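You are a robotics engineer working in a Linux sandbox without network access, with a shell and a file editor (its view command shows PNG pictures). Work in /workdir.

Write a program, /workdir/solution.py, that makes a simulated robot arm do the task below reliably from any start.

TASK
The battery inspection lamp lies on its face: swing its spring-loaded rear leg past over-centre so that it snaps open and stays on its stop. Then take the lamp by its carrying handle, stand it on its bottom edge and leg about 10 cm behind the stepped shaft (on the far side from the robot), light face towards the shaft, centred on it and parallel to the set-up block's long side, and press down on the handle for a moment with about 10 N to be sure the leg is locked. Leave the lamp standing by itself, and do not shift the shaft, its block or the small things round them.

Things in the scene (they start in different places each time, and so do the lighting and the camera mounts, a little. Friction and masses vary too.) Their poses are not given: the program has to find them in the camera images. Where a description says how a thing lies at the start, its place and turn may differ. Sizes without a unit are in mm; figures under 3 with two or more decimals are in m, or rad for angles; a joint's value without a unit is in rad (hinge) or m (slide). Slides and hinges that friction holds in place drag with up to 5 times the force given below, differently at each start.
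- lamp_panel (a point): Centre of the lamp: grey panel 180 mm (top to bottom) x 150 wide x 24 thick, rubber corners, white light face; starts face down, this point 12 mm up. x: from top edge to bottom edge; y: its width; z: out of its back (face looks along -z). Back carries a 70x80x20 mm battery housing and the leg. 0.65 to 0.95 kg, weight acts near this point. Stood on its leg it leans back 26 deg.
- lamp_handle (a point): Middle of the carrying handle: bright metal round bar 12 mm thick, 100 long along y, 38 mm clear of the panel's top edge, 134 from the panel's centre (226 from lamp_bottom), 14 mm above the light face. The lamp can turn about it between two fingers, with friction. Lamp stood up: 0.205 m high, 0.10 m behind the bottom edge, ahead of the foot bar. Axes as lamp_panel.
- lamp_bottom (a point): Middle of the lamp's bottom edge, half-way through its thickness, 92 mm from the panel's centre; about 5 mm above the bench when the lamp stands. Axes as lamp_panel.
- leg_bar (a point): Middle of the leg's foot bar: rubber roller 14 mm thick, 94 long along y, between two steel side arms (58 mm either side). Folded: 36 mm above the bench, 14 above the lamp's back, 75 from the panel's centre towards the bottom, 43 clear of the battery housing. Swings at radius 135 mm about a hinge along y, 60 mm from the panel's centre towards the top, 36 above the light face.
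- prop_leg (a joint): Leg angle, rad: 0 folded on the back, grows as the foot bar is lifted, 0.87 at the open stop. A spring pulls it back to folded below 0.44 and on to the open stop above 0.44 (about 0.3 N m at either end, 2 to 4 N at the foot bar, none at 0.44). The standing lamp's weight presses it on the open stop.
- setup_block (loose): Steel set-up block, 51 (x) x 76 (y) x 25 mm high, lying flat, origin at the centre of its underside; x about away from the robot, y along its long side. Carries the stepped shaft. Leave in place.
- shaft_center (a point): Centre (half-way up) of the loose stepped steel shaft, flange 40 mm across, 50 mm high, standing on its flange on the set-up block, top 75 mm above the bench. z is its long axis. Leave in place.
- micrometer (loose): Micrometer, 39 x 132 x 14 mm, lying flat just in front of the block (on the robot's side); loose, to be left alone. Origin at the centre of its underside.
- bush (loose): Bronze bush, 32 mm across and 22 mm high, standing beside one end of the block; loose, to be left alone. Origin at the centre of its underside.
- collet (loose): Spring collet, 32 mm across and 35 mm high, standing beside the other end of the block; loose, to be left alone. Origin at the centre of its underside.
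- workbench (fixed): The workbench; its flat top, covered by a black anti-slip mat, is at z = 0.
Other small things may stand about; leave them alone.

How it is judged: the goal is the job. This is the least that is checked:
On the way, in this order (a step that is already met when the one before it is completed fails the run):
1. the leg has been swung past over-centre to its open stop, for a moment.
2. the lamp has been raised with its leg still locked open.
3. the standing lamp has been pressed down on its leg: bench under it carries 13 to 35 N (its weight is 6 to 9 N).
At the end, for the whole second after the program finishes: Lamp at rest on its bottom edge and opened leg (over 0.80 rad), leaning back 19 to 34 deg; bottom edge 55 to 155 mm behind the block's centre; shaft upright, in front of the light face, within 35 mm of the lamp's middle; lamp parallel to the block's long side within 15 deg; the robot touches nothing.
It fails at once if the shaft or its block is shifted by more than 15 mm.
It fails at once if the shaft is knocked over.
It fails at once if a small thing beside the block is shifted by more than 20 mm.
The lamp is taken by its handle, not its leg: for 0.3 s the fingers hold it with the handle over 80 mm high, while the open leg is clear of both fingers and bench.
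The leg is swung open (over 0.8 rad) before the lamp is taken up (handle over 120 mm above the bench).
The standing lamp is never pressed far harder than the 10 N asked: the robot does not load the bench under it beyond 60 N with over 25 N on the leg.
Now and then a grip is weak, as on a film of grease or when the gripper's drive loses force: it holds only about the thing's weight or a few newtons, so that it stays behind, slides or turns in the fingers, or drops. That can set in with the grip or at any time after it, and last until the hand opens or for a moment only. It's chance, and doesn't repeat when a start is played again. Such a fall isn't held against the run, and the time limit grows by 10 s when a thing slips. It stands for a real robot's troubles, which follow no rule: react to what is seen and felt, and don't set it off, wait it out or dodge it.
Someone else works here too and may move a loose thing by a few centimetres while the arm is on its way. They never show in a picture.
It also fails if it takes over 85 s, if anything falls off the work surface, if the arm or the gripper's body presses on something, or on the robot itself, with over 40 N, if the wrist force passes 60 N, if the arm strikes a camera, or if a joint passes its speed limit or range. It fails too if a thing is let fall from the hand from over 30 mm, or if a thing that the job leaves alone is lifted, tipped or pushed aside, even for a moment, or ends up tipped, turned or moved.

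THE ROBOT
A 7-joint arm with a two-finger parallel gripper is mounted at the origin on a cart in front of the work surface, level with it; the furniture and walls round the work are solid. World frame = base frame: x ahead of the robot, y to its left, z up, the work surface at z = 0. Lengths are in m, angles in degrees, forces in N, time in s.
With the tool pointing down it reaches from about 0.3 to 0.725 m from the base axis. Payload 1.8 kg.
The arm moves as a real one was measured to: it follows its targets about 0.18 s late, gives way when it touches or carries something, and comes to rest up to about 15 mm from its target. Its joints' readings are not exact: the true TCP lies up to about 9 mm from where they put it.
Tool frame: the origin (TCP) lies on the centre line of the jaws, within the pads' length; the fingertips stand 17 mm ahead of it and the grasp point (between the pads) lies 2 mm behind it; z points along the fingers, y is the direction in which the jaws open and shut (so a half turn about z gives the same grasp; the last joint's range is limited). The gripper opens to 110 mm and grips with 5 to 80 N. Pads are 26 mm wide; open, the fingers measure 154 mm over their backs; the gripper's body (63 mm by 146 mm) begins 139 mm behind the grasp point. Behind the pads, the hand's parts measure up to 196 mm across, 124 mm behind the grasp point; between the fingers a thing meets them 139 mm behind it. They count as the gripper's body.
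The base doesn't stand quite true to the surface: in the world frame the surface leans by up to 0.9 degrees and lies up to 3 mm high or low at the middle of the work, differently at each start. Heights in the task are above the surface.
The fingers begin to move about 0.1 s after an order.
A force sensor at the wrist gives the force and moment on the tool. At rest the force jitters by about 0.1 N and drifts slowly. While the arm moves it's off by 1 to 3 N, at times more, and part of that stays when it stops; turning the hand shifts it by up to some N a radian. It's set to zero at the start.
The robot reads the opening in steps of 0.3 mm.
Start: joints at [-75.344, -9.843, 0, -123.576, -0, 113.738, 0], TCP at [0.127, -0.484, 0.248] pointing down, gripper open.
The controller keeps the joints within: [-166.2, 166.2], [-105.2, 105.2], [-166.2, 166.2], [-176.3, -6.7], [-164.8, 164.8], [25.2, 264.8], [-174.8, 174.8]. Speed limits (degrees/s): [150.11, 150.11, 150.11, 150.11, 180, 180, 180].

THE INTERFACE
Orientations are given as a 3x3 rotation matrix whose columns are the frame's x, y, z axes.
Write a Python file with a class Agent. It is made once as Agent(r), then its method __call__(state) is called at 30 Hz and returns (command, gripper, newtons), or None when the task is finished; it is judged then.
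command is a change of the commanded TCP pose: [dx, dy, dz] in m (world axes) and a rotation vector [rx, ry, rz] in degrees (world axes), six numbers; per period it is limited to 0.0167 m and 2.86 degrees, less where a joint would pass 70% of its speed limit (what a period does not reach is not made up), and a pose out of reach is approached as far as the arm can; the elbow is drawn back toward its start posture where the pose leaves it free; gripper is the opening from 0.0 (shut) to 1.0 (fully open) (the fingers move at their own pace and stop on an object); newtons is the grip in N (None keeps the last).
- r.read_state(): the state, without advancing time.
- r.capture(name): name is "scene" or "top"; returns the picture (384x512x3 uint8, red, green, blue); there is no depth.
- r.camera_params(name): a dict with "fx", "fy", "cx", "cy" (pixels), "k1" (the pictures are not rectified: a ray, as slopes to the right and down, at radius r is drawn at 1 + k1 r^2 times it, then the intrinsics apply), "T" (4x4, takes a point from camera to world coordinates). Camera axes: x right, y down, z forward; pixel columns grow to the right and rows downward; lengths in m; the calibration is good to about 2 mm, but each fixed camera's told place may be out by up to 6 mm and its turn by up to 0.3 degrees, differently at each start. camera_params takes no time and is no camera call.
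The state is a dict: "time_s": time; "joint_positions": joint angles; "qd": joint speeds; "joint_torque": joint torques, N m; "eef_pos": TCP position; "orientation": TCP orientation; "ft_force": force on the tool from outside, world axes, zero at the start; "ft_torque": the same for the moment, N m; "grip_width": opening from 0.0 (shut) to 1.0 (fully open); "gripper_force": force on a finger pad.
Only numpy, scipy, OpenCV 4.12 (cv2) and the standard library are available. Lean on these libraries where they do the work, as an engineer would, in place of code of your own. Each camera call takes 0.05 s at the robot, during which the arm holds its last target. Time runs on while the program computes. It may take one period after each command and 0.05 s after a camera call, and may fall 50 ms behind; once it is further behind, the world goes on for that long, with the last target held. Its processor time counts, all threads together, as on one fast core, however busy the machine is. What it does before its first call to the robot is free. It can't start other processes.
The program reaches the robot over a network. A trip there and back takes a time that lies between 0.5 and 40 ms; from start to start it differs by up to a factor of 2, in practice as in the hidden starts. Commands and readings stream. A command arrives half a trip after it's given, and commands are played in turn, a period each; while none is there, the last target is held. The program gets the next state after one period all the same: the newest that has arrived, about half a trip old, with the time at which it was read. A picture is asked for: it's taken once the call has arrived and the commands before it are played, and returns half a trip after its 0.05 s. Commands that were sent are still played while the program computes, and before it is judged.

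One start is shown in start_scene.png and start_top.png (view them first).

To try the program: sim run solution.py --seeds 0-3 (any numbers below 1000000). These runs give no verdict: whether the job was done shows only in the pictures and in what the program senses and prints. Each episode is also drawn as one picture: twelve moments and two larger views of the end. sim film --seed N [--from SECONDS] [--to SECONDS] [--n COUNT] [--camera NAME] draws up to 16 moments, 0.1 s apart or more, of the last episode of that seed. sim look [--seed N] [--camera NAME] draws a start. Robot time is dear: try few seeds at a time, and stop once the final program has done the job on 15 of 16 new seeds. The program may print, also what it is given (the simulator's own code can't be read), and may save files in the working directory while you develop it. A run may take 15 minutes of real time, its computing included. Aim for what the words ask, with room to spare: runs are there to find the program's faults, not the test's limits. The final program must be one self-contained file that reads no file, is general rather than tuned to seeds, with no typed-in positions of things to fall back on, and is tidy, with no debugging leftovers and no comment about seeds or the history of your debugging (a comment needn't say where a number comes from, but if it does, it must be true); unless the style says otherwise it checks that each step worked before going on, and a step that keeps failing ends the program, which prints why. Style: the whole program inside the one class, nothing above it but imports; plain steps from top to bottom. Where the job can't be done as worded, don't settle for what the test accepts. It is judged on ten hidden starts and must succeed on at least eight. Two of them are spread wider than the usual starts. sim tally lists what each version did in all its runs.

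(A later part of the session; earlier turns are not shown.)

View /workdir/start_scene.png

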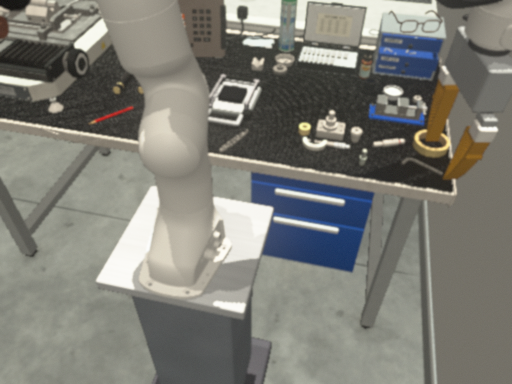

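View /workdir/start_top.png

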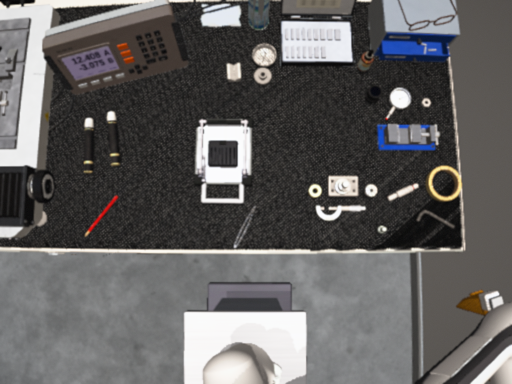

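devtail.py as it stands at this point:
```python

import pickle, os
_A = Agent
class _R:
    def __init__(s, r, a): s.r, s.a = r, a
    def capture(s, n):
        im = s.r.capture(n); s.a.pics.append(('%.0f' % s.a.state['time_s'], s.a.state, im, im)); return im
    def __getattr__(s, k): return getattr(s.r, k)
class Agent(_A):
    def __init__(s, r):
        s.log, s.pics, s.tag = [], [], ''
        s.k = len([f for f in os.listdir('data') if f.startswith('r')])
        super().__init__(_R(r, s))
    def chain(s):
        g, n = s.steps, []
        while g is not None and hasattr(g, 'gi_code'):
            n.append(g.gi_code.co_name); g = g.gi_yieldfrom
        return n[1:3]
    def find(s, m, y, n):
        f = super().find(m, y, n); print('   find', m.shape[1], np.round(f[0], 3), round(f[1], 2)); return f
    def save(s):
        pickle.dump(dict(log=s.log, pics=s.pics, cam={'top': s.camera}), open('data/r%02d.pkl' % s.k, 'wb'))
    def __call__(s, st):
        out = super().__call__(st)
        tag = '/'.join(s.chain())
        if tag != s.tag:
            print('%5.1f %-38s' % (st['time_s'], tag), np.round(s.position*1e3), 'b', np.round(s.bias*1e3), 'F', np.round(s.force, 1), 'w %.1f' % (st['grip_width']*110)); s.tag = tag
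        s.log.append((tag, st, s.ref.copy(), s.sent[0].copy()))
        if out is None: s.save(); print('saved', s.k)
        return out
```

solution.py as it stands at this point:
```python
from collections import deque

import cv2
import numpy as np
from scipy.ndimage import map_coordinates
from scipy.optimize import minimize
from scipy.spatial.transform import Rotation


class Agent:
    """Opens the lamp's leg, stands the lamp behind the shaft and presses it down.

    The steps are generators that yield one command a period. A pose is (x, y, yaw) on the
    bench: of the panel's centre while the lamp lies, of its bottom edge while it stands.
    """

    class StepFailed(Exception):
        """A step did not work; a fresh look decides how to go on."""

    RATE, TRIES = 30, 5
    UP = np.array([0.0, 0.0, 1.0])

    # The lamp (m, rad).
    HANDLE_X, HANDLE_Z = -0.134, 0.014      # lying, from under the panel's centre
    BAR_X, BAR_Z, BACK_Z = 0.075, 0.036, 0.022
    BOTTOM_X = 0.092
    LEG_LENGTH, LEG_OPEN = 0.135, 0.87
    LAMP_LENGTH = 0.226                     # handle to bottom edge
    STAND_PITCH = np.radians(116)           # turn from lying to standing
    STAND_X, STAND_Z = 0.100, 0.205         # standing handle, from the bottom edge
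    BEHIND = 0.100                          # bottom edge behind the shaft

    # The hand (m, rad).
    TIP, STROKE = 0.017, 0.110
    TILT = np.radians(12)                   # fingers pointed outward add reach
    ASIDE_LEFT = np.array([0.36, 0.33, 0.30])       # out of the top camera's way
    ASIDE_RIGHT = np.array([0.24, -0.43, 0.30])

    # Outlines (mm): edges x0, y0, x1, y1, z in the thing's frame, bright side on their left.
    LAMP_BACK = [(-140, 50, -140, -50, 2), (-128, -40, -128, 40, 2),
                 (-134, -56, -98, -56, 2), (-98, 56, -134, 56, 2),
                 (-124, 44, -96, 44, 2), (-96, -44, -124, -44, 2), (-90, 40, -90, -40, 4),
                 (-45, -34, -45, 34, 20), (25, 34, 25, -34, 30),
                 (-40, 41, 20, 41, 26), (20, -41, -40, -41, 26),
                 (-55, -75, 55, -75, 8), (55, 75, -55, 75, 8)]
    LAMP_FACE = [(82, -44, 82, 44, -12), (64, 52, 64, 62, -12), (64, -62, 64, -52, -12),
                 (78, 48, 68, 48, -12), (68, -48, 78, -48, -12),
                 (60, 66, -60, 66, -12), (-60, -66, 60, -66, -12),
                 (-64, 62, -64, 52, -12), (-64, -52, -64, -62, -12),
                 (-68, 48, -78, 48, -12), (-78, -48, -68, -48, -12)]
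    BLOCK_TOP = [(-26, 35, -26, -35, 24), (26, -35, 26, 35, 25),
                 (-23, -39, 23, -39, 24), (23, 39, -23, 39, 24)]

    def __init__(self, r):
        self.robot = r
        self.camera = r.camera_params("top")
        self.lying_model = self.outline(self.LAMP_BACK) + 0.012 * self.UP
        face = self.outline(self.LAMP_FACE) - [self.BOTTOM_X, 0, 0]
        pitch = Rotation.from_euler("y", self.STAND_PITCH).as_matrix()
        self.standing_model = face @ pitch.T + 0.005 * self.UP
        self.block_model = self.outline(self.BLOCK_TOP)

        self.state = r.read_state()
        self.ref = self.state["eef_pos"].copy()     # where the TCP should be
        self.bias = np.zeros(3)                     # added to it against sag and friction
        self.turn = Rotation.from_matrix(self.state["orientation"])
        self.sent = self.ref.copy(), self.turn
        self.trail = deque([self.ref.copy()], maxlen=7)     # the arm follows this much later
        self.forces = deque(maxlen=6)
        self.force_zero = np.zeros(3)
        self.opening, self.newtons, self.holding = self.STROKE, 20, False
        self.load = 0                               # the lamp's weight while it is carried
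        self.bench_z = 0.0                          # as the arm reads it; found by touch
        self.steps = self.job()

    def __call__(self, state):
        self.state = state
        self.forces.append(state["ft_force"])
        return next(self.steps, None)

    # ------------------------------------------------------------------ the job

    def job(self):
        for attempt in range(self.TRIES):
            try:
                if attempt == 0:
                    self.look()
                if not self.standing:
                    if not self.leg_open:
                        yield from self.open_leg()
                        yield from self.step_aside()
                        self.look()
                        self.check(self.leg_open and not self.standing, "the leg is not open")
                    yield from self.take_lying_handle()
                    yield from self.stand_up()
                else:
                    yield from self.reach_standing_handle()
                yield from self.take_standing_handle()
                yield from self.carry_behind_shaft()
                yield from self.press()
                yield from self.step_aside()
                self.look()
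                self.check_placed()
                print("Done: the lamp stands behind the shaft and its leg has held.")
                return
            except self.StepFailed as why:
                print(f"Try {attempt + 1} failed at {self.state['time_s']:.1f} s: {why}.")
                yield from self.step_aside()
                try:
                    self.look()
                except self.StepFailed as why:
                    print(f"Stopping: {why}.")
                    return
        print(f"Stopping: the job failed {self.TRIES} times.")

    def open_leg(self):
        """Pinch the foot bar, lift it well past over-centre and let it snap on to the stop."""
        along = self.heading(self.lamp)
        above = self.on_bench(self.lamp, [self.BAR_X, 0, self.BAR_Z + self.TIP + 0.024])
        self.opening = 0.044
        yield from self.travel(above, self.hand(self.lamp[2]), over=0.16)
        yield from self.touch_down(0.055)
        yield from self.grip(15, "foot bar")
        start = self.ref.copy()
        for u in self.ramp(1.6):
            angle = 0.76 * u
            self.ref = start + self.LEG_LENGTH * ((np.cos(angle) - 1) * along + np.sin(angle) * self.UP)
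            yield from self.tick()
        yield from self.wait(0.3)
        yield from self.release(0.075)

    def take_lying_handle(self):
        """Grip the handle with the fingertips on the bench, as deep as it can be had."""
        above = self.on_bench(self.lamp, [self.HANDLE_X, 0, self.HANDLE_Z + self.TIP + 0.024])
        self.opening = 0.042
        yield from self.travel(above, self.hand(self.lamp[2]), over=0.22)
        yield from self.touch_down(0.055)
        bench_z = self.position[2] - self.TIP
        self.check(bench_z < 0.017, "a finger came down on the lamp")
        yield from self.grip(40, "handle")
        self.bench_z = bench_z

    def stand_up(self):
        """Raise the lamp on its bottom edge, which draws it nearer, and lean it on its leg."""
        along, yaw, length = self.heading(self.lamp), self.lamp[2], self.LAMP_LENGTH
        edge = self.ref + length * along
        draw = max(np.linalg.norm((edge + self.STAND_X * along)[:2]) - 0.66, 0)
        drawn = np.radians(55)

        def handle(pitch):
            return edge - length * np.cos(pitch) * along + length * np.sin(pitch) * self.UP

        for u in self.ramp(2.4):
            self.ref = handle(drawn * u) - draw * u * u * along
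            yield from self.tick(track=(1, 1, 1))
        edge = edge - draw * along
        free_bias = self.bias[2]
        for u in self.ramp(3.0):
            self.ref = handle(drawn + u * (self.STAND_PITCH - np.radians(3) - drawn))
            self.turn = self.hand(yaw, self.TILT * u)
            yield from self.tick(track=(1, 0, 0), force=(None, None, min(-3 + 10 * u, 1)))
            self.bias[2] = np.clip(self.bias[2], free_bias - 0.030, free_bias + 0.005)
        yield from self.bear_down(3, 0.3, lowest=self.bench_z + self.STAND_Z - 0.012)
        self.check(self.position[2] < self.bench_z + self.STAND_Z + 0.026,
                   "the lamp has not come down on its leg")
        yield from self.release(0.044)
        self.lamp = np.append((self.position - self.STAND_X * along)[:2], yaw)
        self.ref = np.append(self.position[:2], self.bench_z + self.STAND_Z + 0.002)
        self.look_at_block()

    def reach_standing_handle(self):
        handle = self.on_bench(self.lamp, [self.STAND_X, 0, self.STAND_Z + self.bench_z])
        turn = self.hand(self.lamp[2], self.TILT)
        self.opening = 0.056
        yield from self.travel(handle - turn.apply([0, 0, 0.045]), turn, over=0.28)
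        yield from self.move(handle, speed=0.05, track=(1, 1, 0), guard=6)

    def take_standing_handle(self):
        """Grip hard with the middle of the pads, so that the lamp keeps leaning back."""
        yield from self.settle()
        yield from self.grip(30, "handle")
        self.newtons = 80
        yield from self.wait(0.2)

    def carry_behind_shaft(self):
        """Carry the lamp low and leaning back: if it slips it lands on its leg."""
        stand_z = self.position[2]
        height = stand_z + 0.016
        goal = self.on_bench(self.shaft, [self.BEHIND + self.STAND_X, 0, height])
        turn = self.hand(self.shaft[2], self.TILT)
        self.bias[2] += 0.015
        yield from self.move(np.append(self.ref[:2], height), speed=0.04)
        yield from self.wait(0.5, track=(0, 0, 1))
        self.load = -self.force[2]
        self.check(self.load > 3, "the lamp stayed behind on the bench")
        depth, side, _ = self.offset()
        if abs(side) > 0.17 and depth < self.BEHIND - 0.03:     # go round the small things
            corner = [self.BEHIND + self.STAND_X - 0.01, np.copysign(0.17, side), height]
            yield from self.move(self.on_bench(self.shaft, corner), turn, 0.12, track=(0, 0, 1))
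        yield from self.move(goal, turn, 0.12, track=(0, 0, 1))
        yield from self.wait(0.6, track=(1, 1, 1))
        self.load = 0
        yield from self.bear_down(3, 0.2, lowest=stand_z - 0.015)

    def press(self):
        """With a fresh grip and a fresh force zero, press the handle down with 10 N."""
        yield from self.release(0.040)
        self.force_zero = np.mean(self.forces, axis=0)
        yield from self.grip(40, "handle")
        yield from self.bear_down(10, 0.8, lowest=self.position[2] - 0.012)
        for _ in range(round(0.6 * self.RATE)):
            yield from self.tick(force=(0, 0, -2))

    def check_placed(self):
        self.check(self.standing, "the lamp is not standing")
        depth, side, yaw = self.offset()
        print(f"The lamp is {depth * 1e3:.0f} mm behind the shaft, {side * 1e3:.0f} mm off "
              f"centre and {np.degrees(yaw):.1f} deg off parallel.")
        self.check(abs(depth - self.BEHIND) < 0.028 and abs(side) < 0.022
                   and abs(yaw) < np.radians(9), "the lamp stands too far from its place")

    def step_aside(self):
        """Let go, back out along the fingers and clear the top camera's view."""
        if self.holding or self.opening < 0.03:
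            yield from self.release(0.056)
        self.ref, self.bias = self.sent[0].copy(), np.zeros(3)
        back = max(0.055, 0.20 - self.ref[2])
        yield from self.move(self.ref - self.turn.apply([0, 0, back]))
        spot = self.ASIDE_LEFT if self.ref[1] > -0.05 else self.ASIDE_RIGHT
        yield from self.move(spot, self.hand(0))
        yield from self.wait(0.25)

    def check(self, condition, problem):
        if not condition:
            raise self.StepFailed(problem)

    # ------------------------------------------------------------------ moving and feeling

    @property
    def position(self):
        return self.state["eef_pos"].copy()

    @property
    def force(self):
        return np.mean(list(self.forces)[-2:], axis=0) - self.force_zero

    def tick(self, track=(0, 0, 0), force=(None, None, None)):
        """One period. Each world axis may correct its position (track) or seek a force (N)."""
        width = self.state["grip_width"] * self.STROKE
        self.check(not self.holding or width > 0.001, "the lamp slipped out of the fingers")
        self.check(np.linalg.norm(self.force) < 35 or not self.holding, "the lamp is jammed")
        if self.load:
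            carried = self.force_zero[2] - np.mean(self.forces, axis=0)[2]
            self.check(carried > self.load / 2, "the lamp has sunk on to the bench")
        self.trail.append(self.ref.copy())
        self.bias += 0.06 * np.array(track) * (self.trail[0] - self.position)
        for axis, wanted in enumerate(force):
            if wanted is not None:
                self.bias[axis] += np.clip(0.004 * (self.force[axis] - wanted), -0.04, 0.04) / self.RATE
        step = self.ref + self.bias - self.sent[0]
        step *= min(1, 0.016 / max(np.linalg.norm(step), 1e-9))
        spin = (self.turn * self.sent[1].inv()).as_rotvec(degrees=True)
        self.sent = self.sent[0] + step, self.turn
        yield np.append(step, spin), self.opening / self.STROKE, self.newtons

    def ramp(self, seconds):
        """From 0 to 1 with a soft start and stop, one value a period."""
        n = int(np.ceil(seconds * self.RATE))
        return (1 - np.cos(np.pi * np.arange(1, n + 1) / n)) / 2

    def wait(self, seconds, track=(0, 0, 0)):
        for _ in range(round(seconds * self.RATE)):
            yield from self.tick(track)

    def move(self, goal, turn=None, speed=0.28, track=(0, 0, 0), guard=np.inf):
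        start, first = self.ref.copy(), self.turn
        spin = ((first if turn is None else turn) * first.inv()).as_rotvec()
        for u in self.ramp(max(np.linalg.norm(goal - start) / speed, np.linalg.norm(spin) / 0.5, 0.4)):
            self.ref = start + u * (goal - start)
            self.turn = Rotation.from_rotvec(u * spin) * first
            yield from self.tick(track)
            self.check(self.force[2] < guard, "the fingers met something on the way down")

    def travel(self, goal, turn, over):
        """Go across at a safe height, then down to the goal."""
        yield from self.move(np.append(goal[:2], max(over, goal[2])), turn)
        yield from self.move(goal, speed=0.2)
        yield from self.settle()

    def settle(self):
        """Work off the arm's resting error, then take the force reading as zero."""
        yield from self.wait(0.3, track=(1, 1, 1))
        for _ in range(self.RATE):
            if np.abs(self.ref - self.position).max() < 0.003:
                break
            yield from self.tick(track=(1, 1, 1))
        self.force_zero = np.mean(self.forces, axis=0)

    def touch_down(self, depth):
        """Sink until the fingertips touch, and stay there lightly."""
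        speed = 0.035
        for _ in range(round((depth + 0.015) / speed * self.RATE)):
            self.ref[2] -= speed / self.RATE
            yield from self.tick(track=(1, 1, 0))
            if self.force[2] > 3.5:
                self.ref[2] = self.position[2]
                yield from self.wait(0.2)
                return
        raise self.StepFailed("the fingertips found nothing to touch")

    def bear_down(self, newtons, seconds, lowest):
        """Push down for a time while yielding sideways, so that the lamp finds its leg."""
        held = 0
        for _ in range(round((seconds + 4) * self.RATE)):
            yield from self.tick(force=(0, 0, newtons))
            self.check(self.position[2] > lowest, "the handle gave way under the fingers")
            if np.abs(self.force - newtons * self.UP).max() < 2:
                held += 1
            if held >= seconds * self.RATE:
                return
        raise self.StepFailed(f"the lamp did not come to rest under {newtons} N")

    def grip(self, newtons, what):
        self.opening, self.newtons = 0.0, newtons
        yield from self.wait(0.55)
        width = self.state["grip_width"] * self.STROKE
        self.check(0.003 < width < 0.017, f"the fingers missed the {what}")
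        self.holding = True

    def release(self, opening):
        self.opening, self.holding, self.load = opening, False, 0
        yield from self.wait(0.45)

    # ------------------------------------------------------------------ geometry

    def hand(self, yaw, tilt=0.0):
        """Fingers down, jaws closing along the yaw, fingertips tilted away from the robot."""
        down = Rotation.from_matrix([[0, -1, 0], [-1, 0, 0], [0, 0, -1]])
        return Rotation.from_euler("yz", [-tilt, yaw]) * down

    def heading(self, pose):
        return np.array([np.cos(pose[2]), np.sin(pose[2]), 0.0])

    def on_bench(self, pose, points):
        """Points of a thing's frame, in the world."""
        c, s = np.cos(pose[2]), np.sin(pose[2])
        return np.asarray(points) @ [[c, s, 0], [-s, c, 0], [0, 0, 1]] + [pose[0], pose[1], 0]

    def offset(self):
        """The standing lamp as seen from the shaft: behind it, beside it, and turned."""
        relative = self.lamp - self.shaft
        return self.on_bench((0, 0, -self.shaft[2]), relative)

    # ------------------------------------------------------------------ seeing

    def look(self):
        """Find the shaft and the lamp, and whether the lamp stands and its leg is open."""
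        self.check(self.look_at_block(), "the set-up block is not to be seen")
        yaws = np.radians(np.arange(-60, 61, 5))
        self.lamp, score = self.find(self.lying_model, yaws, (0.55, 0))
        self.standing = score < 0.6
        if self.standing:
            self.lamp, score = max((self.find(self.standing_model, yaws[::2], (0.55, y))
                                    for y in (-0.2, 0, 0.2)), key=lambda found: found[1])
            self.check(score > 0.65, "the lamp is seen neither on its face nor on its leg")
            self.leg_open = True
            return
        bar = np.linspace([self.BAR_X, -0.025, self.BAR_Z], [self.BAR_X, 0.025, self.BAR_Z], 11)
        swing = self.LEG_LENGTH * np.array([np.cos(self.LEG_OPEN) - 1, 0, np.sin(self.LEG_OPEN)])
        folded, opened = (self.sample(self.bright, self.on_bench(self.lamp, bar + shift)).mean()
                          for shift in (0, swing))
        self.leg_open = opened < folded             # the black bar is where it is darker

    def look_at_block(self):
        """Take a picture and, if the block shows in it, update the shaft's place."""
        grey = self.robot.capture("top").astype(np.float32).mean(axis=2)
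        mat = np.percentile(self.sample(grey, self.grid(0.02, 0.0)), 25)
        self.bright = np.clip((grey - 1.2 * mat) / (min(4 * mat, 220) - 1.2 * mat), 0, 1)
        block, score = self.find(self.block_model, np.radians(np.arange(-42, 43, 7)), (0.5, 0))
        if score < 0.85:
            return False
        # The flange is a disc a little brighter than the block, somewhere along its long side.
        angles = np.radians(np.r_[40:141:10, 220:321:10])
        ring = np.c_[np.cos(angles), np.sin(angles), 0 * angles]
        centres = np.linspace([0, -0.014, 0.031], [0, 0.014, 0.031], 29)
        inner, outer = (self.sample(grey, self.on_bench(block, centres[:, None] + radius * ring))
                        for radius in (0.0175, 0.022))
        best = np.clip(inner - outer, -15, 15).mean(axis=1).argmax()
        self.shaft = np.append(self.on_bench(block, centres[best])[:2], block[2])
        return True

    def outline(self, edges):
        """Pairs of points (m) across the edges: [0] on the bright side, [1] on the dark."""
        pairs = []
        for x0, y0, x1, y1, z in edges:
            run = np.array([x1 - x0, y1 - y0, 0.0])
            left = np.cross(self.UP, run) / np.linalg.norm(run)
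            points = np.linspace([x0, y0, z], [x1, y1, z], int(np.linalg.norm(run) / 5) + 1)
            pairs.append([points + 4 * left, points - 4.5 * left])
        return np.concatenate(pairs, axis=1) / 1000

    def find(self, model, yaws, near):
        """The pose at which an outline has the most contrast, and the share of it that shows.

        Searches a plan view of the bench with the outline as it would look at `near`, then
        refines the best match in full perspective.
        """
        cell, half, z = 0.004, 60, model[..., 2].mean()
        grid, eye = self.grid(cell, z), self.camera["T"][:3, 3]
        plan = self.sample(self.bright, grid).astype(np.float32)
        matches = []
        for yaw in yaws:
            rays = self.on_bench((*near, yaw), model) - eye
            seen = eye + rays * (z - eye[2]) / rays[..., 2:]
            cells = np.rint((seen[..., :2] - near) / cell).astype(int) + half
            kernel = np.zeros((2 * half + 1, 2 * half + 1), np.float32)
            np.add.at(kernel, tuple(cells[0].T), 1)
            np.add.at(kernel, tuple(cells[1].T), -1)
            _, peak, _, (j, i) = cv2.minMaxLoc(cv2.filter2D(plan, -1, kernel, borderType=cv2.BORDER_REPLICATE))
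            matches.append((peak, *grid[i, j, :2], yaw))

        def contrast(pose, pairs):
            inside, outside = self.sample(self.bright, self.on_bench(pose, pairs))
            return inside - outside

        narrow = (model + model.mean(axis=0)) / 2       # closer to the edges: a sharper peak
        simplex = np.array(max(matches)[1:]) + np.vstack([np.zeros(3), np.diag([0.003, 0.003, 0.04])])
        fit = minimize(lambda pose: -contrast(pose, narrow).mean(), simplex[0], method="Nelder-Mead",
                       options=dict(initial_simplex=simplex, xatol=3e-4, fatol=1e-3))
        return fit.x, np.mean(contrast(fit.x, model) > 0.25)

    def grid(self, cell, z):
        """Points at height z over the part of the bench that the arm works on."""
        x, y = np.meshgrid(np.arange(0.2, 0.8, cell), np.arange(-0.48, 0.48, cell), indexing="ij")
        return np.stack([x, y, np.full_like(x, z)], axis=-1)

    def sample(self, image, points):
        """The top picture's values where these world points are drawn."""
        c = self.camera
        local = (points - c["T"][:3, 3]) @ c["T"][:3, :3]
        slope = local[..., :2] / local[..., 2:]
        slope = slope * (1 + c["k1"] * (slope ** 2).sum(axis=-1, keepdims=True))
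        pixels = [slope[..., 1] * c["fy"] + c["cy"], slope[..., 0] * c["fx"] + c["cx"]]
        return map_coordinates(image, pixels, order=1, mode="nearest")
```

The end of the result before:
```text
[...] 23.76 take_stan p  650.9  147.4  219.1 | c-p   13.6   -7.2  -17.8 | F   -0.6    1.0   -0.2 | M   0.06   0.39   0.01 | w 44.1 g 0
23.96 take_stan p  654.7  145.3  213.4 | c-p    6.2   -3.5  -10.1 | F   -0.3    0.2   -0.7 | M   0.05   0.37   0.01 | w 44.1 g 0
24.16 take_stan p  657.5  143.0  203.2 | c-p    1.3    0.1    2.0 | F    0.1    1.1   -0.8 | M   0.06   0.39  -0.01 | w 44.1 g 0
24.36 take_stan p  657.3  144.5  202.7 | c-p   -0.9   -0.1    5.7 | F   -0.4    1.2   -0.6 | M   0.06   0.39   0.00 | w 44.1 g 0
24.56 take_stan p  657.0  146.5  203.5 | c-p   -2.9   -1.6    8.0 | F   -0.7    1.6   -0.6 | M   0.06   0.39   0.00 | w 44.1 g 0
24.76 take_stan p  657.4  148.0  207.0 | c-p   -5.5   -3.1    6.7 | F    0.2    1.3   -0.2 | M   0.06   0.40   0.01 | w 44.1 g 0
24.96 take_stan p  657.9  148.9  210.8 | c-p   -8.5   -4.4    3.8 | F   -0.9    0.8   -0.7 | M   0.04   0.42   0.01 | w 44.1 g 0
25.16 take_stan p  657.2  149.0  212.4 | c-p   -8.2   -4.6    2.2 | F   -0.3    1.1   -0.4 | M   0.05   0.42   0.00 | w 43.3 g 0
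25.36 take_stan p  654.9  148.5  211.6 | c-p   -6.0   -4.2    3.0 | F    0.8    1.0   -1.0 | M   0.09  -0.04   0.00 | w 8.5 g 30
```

```bash
cd /workdir; python3 - <<'E'
s=open('solution.py').read()
a=s.index("    # ------------------------------------------------------------------ the job")
b=s.index("    # ------------------------------------------------------------------ geometry")
new='''    # ------------------------------------------------------------------ the job

    def job(self):
        for attempt in range(1, self.TRIES + 1):
            try:
                yield from self.step_aside_and_look()
                if not self.leg_open:
                    yield from self.open_leg()
                    yield from self.step_aside_and_look()
                    self.check(self.leg_open, "the leg has not stayed open")
                if self.standing:
                    yield from self.reach_standing_handle()
                else:
                    yield from self.take_lying_handle()
                    yield from self.stand_up()
                if not self.in_place():
                    yield from self.place_behind_shaft()
                yield from self.press()
                yield from self.step_aside_and_look()
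                self.check(self.standing, "the lamp is not standing")
                self.report()
                if self.in_place():
                    print("Done: the lamp is in its place and its leg has held.")
                    return
                if self.state["time_s"] > self.LAST_CORRECTION:
                    print("Stopping: the lamp is not quite in its place, and time is too short.")
                    return
                raise self.StepFailed("the lamp stands too far from its place")
            except self.StepFailed as why:
                print(f"Try {attempt} failed at {self.state['time_s']:.1f} s: {why}.")
        yield from self.step_aside()
        print(f"Stopping: the job has failed {self.TRIES} times.")

    def open_leg(self):
        """Pinch the foot bar, lift it well past over-centre and let it snap on to the stop."""
        along = self.heading(self.lamp)
        above = self.on_bench(self.lamp, [self.BAR_X, 0, self.BAR_Z + self.TIP + 0.024])
        self.opening = 0.044
        yield from self.travel(above, self.hand(self.lamp[2]), over=0.16)
        yield from self.touch_down(lowest=self.BACK_Z + self.TIP - 0.015)
        yield from self.grip(15, "foot bar")
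        start = self.ref.copy()
        for u in self.ramp(1.6):
            self.ref = start + self.leg_swing(0.74 * u, along)
            yield from self.tick()
        yield from self.wait(0.3)
        yield from self.release(0.075)

    def take_lying_handle(self):
        """Grip the handle with the fingertips on the bench, as deep as it can be had."""
        above = self.on_bench(self.lamp, [self.HANDLE_X, 0, self.HANDLE_Z + self.TIP + 0.024])
        self.opening = 0.042
        yield from self.travel(above, self.hand(self.lamp[2]), over=0.22)
        touched = yield from self.touch_down(lowest=self.TIP - 0.013)
        tips_z = self.position[2] - self.TIP
        self.check(tips_z < 0.017, "a finger came down on the lamp")
        yield from self.grip(40, "handle")
        if touched:
            self.bench_z = tips_z

    def stand_up(self):
        """Raise the lamp on its bottom edge, drawing it within reach, and lean it on its leg."""
        along, yaw, length = self.heading(self.lamp), self.lamp[2], self.LAMP_LENGTH
        edge = self.ref + length * along
        draw = max(np.linalg.norm((edge + self.STAND_X * along)[:2]) - 0.65, 0)
        halfway, nearly = np.radians(50), self.STAND_PITCH - np.radians(3)

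        def handle(pitch):
            return edge - length * np.cos(pitch) * along + length * np.sin(pitch) * self.UP

        for u in self.ramp(2.3):
            self.ref = handle(halfway * u) - draw * u * u * along
            yield from self.tick(track=(1, 1, 1))
        # Over the top a little downward force keeps the edge planted and the bar in the pads.
        edge = edge - draw * along
        lifting_bias, top = self.bias[2], 0.0
        for u in self.ramp(3.0):
            self.ref = handle(halfway + u * (nearly - halfway))
            self.turn = self.hand(yaw, self.TILT * u)
            yield from self.tick(track=(1, 0, 0), force=(None, None, min(14 * u - 3, 3)))
            self.bias[2] = np.clip(self.bias[2], lifting_bias - 0.035, lifting_bias + 0.005)
            top = max(top, self.position[2])
        yield from self.lean_on_leg(yaw, stand_z=top - (length - self.STAND_Z))
        deep = np.append(self.ref[:2], self.bench_z + self.STAND_Z + 0.002)
        yield from self.move(deep, speed=0.03)
        self.look_at_block()

    def reach_standing_handle(self):
        handle = self.on_bench(self.lamp, [self.STAND_X, 0, self.bench_z + self.STAND_Z + 0.002])
        turn = self.hand(self.lamp[2], self.TILT)
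        self.opening = 0.056
        yield from self.travel(handle - turn.apply([0, 0, 0.045]), turn, over=0.28)
        yield from self.move(handle, speed=0.05, track=(1, 1, 0), guard=6)

    def place_behind_shaft(self):
        """The lamp sags in the fingers and lands too far back; if by much, allow for it and repeat."""
        for _ in range(3):
            yield from self.settle()
            yield from self.grip(30, "handle")
            stand_z = self.position[2]
            yield from self.carry(stand_z + 0.018)
            yield from self.set_down(stand_z)
            yield from self.lean_on_leg(self.shaft[2], stand_z)
            too_far = self.offset()[0] - self.BEHIND
            if abs(too_far) < 0.016:
                return
            self.sag = np.clip(self.sag + too_far, -0.01, 0.08)
            self.ref[2] = min(self.ref[2], stand_z)
        raise self.StepFailed("the lamp keeps landing away from its place")

    def carry(self, height):
        """Gripped hard, the lamp keeps leaning back; carried low, it lands on its leg if it slips."""
        self.newtons = 80
        yield from self.wait(0.2)
        self.bias[2] += 0.015                       # the arm gives way under the weight
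        yield from self.move(np.append(self.ref[:2], height), speed=0.04)
        yield from self.wait(0.6, track=(0, 0, 1))
        self.check(self.steady_force[2] < -3, "the lamp stayed behind on the bench")
        self.load = -self.steady_force[2]
        behind = self.BEHIND + self.STAND_X - self.sag
        turn = self.hand(self.shaft[2], self.TILT)
        depth, side, _ = self.offset()
        beside = min(abs(side), 0.18)               # from here on it passes the small things
        if beside > 0.05 and (self.BEHIND - depth) * beside / abs(side) > 0.015:
            corner = [behind - 0.005, np.copysign(beside, side), height]
            yield from self.move(self.on_bench(self.shaft, corner), turn, 0.11, track=(0, 0, 1))
        yield from self.move(self.on_bench(self.shaft, [behind, 0, height]), turn, 0.11, track=(0, 0, 1))
        yield from self.wait(0.7, track=(1, 1, 1))
        self.force_zero[:2] += self.steady_force[:2]        # hanging, it pulls straight down
        self.load = 0

    def set_down(self, stand_z):
        for _ in range(3 * self.RATE):
            yield from self.tick(force=(None, None, 3))
            self.check(self.position[2] > stand_z - 0.016, "the handle gave way under the fingers")
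            if self.force[2] > -2.5:
                self.newtons = 40
                return
        raise self.StepFailed("the lamp has not come down on the bench")

    def lean_on_leg(self, yaw, stand_z):
        """With the bottom edge on the bench, lean the lamp back until its leg carries it; let go."""
        along, speed = self.heading((0, 0, yaw)), 0.04
        for _ in range(round(self.STAND_X / speed * self.RATE)):
            if self.position[2] < stand_z + 0.008 or self.steady_force @ along < -4.5:
                break
            self.ref += speed / self.RATE * along
            yield from self.tick(force=(None, None, 3))
        yield from self.bear_on(4 * self.UP - 1.5 * along, 0.2, lowest=stand_z - 0.016)
        yield from self.release(0.044)
        self.stay()
        self.lamp = np.append((self.ref - self.STAND_X * along)[:2], yaw)

    def press(self):
        """With a fresh grip and a fresh force zero, press the handle down with 10 N."""
        yield from self.settle()
        yield from self.grip(40, "handle")
        yield from self.bear_on(10 * self.UP, 0.8, lowest=self.position[2] - 0.014)
        for _ in range(round(0.6 * self.RATE)):
            yield from self.tick(force=(0, 0, -1))
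        yield from self.release(0.056)

    def step_aside(self):
        """Let go, back out along the fingers and clear the top camera's view."""
        if self.aside:
            return
        self.stay()
        if self.opening < 0.03:
            yield from self.release(0.056)
        yield from self.move(self.ref - self.turn.apply([0, 0, max(0.06, 0.20 - self.ref[2])]))
        yield from self.move(self.ASIDE_LEFT if self.ref[1] > -0.05 else self.ASIDE_RIGHT, self.hand(0))
        yield from self.wait(0.25)
        self.aside = True

    def step_aside_and_look(self):
        yield from self.step_aside()
        self.look()

    def in_place(self):
        depth, side, yaw = self.offset()
        return abs(depth - self.BEHIND) < 0.028 and abs(side) < 0.022 and abs(yaw) < np.radians(9)

    def report(self):
        depth, side, yaw = self.offset()
        print(f"The lamp stands {depth * 1e3:.0f} mm behind the shaft, {side * 1e3:.0f} mm off "
              f"centre and {np.degrees(yaw):.1f} deg off parallel.")

    def check(self, condition, problem):
        if not condition:
            raise self.StepFailed(problem)

    # ------------------------------------------------------------------ moving and feeling

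    @property
    def position(self):
        return self.state["eef_pos"].copy()

    @property
    def width(self):
        return self.state["grip_width"] * self.STROKE

    @property
    def force(self):
        return np.mean(list(self.forces)[-2:], axis=0) - self.force_zero

    @property
    def steady_force(self):
        return np.mean(self.forces, axis=0) - self.force_zero

    def tick(self, track=(0, 0, 0), force=(None, None, None)):
        """One period. Each world axis may correct its position (track) or seek a force (N)."""
        if self.holding:
            self.check(self.width > 0.001, "the lamp slipped out of the fingers")
            self.check(np.linalg.norm(self.force) < 30, "the lamp is jammed")
        if self.load:
            self.check(-self.steady_force[2] > self.load / 2, "the lamp has sunk on to the bench")
        self.trail.append(self.ref.copy())
        self.bias += 0.06 * np.array(track) * (self.trail[0] - self.position)
        for axis, wanted in enumerate(force):
            if wanted is not None:
                speed = self.GIVE[axis] * (self.force[axis] - wanted)
                self.bias[axis] += np.clip(speed, -0.04, 0.04) / self.RATE
        step = self.ref + self.bias - self.sent[0]
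        step *= min(1, 0.016 / max(np.linalg.norm(step), 1e-9))
        spin = (self.turn * self.sent[1].inv()).as_rotvec(degrees=True)
        self.sent = self.sent[0] + step, self.turn
        yield np.append(step, spin), self.opening / self.STROKE, self.newtons

    def ramp(self, seconds):
        """From 0 to 1 with a soft start and stop, one value a period."""
        n = int(np.ceil(seconds * self.RATE))
        return (1 - np.cos(np.pi * np.arange(1, n + 1) / n)) / 2

    def wait(self, seconds, track=(0, 0, 0)):
        for _ in range(round(seconds * self.RATE)):
            yield from self.tick(track)

    def stay(self):
        """Make the place where the hand now is its target."""
        self.ref, self.bias = self.position, np.zeros(3)
        self.trail.extend([self.position] * self.trail.maxlen)

    def move(self, goal, turn=None, speed=0.28, track=(0, 0, 0), guard=np.inf):
        start, first = self.ref.copy(), self.turn
        spin = ((first if turn is None else turn) * first.inv()).as_rotvec()
        seconds = max(np.linalg.norm(goal - start) / speed, np.linalg.norm(spin) / 0.5, 0.4)
        for u in self.ramp(seconds):
            self.ref = start + u * (goal - start)
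            self.turn = Rotation.from_rotvec(u * spin) * first
            yield from self.tick(track)
            self.check(self.force[2] < guard, "the fingers met something on the way down")

    def travel(self, goal, turn, over):
        """Go across at a safe height, then down to the goal."""
        self.aside = False
        yield from self.move(np.append(goal[:2], over), turn)
        yield from self.move(goal, speed=0.2)
        yield from self.settle()

    def settle(self):
        """Work off the arm's resting error, then take the force reading as zero."""
        yield from self.wait(0.3, track=(1, 1, 1))
        for _ in range(self.RATE):
            if np.abs(self.ref - self.position).max() < 0.003:
                break
            yield from self.tick(track=(1, 1, 1))
        self.force_zero = np.mean(self.forces, axis=0)

    def touch_down(self, lowest):
        """Sink until the fingertips touch, and rest them there lightly. Tells whether they did."""
        touched = False
        while not touched and self.position[2] > lowest and self.ref[2] > lowest - 0.025:
            self.ref[2] -= 0.03 / self.RATE
            yield from self.tick(track=(1, 1, 0))
            touched = self.force[2] > 3.5
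        self.ref[2] = self.position[2]
        self.bias[2] -= 0.003
        yield from self.wait(0.2)
        return touched

    def bear_on(self, force, seconds, lowest):
        """Follow the lamp until it has pushed back with this force for a time."""
        held = 0
        for _ in range(round((seconds + 5) * self.RATE)):
            yield from self.tick(force=force)
            self.check(self.position[2] > lowest, "the handle gave way under the fingers")
            if np.abs(self.steady_force - force).max() < 1.5:
                held += 1
            if held >= seconds * self.RATE:
                return
        raise self.StepFailed("the lamp did not come to rest on its leg")

    def grip(self, newtons, what):
        self.opening, self.newtons = 0.0, newtons
        yield from self.wait(0.55)
        self.check(0.003 < self.width < 0.017, f"the fingers missed the {what}")
        self.holding = True

    def release(self, opening):
        self.opening, self.holding, self.load = opening, False, 0
        yield from self.wait(0.45)

'''
s=s[:a]+new+s[b:]
s=s.replace('''    RATE, TRIES = 30, 5
''','''    RATE, TRIES = 30, 5
    LAST_CORRECTION = 62                    # s; after this there is no time to move the lamp again
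''')
s=s.replace('''    ASIDE_LEFT =''','''    GIVE = (0.007, 0.007, 0.005)            # m/s for each N of force error, along x, y, z
    ASIDE_LEFT =''')
s=s.replace('''        self.steps = self.job()''','''        self.sag = 0.007                            # how much too far back the carried lamp lands
        self.aside = True
        self.steps = self.job()''')
s=s.replace('''    def on_bench(self''','''    def leg_swing(self, angle, along):
        """The foot bar's way from folded to this angle."""
        return self.LEG_LENGTH * ((np.cos(angle) - 1) * along + np.sin(angle) * self.UP)

    def on_bench(self''')
s=s.replace('''        swing = self.LEG_LENGTH * np.array([np.cos(self.LEG_OPEN) - 1, 0, np.sin(self.LEG_OPEN)])
        folded, opened = (self.sample(self.bright, self.on_bench(self.lamp, bar + shift)).mean()
                          for shift in (0, swing))
''','''        swing = self.leg_swing(self.LEG_OPEN, self.heading(self.lamp))
        folded, opened = (self.sample(self.bright, self.on_bench(self.lamp, bar) + shift).mean()
                          for shift in (0, swing))
''')
open('solution.py','w').write(s)
t=open('devtail.py').read()
t=t.replace("s.k = len([f for f in os.listdir('data') if f.startswith('r')])","import time; s.k = int(time.time()*1000) % 1000000")
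t=t.replace("print('   find', m.shape[1], np.round(f[0], 3), round(f[1], 2));","f[1] > .55 and m.shape[1] > 50 and print('   find', m.shape[1], np.round(f[0], 3), round(f[1], 2));")
t=t.replace("        if tag != s.tag:","        if tag != s.tag and tag.split('/')[-1] not in ('wait','step_aside',''):").replace("; s.tag = tag\n","\n        s.tag = tag\n")
open('devtail.py','w').write(t)
E
cat solution.py devtail.py > dev.py; sim run dev.py --seeds 2
sed 's/self.newtons = 80/self.newtons = 22/' dev.py > dev_soft.py; sim run dev_soft.py --seeds 5
```

```text
seed 2: ran (40.47 s, 1.53 s of it while the program computed)
  peaks (forces smoothed over 0.04 s; joint_speed as a share of its limit): {'wrist_N': 11.22, 'joint_speed': 0.43}; upsets: ['lamp was moved 19 mm at 4.0 s']
  printed:
       find 183 [ 0.584  0.22  -0.239] 1.0
      0.0 open_leg/travel                        [ 127. -484.  249.] b [0. 0. 0.] F [0. 0. 0.] w 110.1
      4.9 open_leg/touch_down                    [658. 203.  74.] b [2. 3. 3.] F [ 0.   0.1 -0.1] w 44.1
      6.8 open_leg/grip                          [660. 203.  43.] b [-3.  4.  0.] F [ 1.  -0.6 -0.1] w 44.1
      7.3 open_leg/tick                          [663. 201.  43.] b [-3.  4.  0.] F [ 2.6 -0.8  0.6] w 11.6
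      9.2 open_leg/release                       [631. 207. 133.] b [-3.  4.  0.] F [ 0.5 -2.2  0.2] w 11.6
       find 183 [ 0.589  0.214 -0.232] 0.98
     11.5 take_lying_handle/travel               [366. 332. 305.] b [0. 0. 0.] F [-0.6  0.4  0.2] w 75.0
     14.1 take_lying_handle/touch_down           [459. 246.  52.] b [2. 1. 4.] F [ 0.1 -0.3  0.1] w 42.0
     16.0 take_lying_handle/grip                 [459. 246.  20.] b [ 1. -1.  1.] F [-1.3 -0.4  3.1] w 42.0
     16.5 stand_up/tick                          [459. 246.  20.] b [ 1. -2.  1.] F [-0.9 -0.6  2.3] w 8.3
     21.8 stand_up/lean_on_leg                   [629. 205. 219.] b [ 21.   3. -10.] F [-0.5 -3.1  2.5] w 8.3
     22.9 stand_up/move                          [638. 202. 214.] b [0. 0. 0.] F [-0.5 -0.2  0.2] w 43.8
     23.3 place_behind_shaft/settle              [637. 203. 213.] b [ 0. -0. -0.] F [-0.5 -0.   0.5] w 44.1
     23.8 place_behind_shaft/grip                [637. 203. 211.] b [ 1. -1. -1.] F [ 0.1 -0.  -0. ] w 44.1
     24.4 place_behind_shaft/carry               [637. 203. 211.] b [ 1. -1. -1.] F [-0.2 -0.1  0.5] w 8.5
     30.2 place_behind_shaft/set_down            [ 608. -214.  228.] b [15. -3. 19.] F [-0.2  0.3 -9.2] w 7.0
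     31.3 place_behind_shaft/lean_on_leg         [ 623. -217.  209.] b [ 15.  -3. -25.] F [ 1.5 -0.2 -2.2] w 7.0
     32.4 press/settle                           [ 628. -218.  198.] b [0. 0. 0.] F [ 0.  -0.2 -0.6] w 43.8
     32.7 press/grip                             [ 628. -219.  198.] b [-0.  0.  0.] F [-0.1  0.  -0.1] w 44.1
     33.2 press/bear_on                          [ 629. -219.  198.] b [ 0. -0. -1.] F [ 1.2 -0.6 -1.3] w 8.3
     35.0 press/tick                             [ 631. -219.  197.] b [-10.   3. -20.] F [-0.5 -0.1  9.9] w 8.3
     35.6 press/release                          [ 631. -219.  198.] b [-7.  2. -2.] F [ 1.3 -0.7  2.5] w 8.3
       find 92 [ 0.533 -0.201 -0.196] 1.0
       find 92 [ 0.533 -0.201 -0.196] 1.0
    The lamp stands 113 mm behind the shaft, 2 mm off centre and -1.8 deg off parallel.
    Done: the lamp is in its place and its leg has held.
    saved 341091
seed 2 drawn, picture: /workdir/pics/film_10_2.png
1 run
seed 5: ran (58.08 s, 2.77 s of it while the program computed)
  peaks (forces smoothed over 0.04 s; joint_speed as a share of its limit): {'wrist_N': 12.68, 'joint_speed': 0.38}
  printed:
       find 183 [ 0.553 -0.231 -0.227] 0.98
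      0.0 open_leg/travel                        [ 127. -484.  249.] b [0. 0. 0.] F [0. 0. 0.] w 110.1
      4.1 open_leg/touch_down                    [ 626. -251.   76.] b [ 3. -0.  4.] F [-0.   0.  -0.2] w 44.1
      6.2 open_leg/grip                          [ 627. -248.   37.] b [2. 1. 1.] F [-0.2  0.   1. ] w 44.1
      6.7 open_leg/tick                          [ 628. -248.   37.] b [2. 1. 1.] F [ 0.5 -0.2  1.3] w 11.3
      8.6 open_leg/release                       [ 599. -243.  124.] b [2. 1. 1.] F [-0.1  0.6 -0.9] w 11.3
       find 183 [ 0.552 -0.231 -0.231] 0.98
     11.3 take_lying_handle/travel               [ 245. -435.  302.] b [0. 0. 0.] F [-0.6 -0.3 -0.2] w 75.0
     14.6 take_lying_handle/touch_down           [ 421. -199.   52.] b [ 2. -4.  4.] F [-0.  -0.   0.2] w 42.0
     16.6 take_lying_handle/grip                 [ 423. -201.   15.] b [-1. -3.  1.] F [-0.3  0.4  1.3] w 42.0
     17.1 stand_up/tick                          [ 424. -201.   15.] b [-1. -3.  1.] F [ 0.2 -0.1  1.5] w 8.3
     22.4 stand_up/lean_on_leg                   [ 598. -245.  210.] b [ 18.  -3. -15.] F [0.2 0.  1.8] w 5.9
     23.3 stand_up/move                          [ 601. -245.  204.] b [0. 0. 0.] F [-1.1  0.3 -0.1] w 43.8
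     23.7 place_behind_shaft/settle              [ 600. -247.  204.] b [0. 0. 0.] F [-1.1 -0.  -0.5] w 44.1
     24.1 place_behind_shaft/grip                [ 600. -247.  204.] b [0. 1. 0.] F [-0.  -0.1 -0. ] w 44.1
     24.7 place_behind_shaft/carry               [ 600. -247.  204.] b [0. 1. 0.] F [ 1.  -0.1 -1.4] w 7.0
    Try 1 failed at 29.9 s: the lamp has sunk on to the bench.
       find 92 [ 0.554  0.121 -0.052] 1.0
       find 92 [ 0.554  0.121 -0.052] 1.0
     32.2 reach_standing_handle/travel           [368. 333. 301.] b [0. 0. 0.] F [-0.1  0.4  0. ] w 55.9
     35.0 reach_standing_handle/move             [644. 118. 248.] b [ 2. -0. -3.] F [ 0.   0.5 -0. ] w 55.9
     35.9 place_behind_shaft/settle              [653. 116. 209.] b [ 3. -2. -3.] F [-0.1  0.1  0.1] w 55.9
     36.2 place_behind_shaft/grip                [655. 116. 203.] b [ 2. -2. -2.] F [-0.1 -0.1  0.5] w 55.9
     36.7 place_behind_shaft/carry               [658. 117. 204.] b [ 2. -2. -2.] F [ 1.1 -0.7 -0.8] w 7.0
     39.1 place_behind_shaft/set_down            [628. 141. 222.] b [-2. -4. 20.] F [ 0.1  0.1 -8.7] w 7.7
     39.7 place_behind_shaft/lean_on_leg         [630. 141. 217.] b [-2. -4. -4.] F [ 1.1  2.  -2.5] w 7.7
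     42.0 place_behind_shaft/settle              [671. 138. 196.] b [0. 0. 0.] F [-0.1  0.4  0.4] w 43.8
     42.3 place_behind_shaft/grip                [671. 139. 196.] b [-0. -0.  0.] F [ 0.1 -0.  -0.2] w 44.1
     42.8 place_behind_shaft/carry               [672. 139. 196.] b [-0. -0.  0.] F [ 1.4 -0.2 -0.5] w 7.0
     45.5 place_behind_shaft/set_down            [592. 142. 215.] b [ 3. -2. 18.] F [-0.2  0.3 -8.8] w 7.7
     46.1 place_behind_shaft/lean_on_leg         [597. 144. 212.] b [ 3. -2. -6.] F [ 0.5  0.4 -2.4] w 7.7
     49.3 press/settle                           [646. 140. 194.] b [0. 0. 0.] F [-0.6 -0.3 -0.2] w 43.8
     49.6 press/grip                             [646. 140. 194.] b [ 0. -0.  0.] F [0.1 0.  0. ] w 44.1
     50.2 press/bear_on                          [646. 140. 194.] b [ 0. -0. -1.] F [ 1.9 -0.3  0. ] w 5.9
     52.5 press/tick                             [647. 141. 193.] b [-12.  -7. -20.] F [ 0.1 -0.1  9.9] w 5.9
     53.1 press/release                          [647. 141. 194.] b [-10.  -7.  -1.] F [1.3 0.  2.2] w 5.9
       find 92 [ 0.539  0.148 -0.081] 1.0
       find 92 [ 0.539  0.148 -0.081] 1.0
    The lamp stands 100 mm behind the shaft, 1 mm off centre and 0.5 deg off parallel.
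    Done: the lamp is in its place and its leg has held.
    saved 433286
seed 5 drawn, picture: /workdir/pics/film_11_5.png
1 run
```

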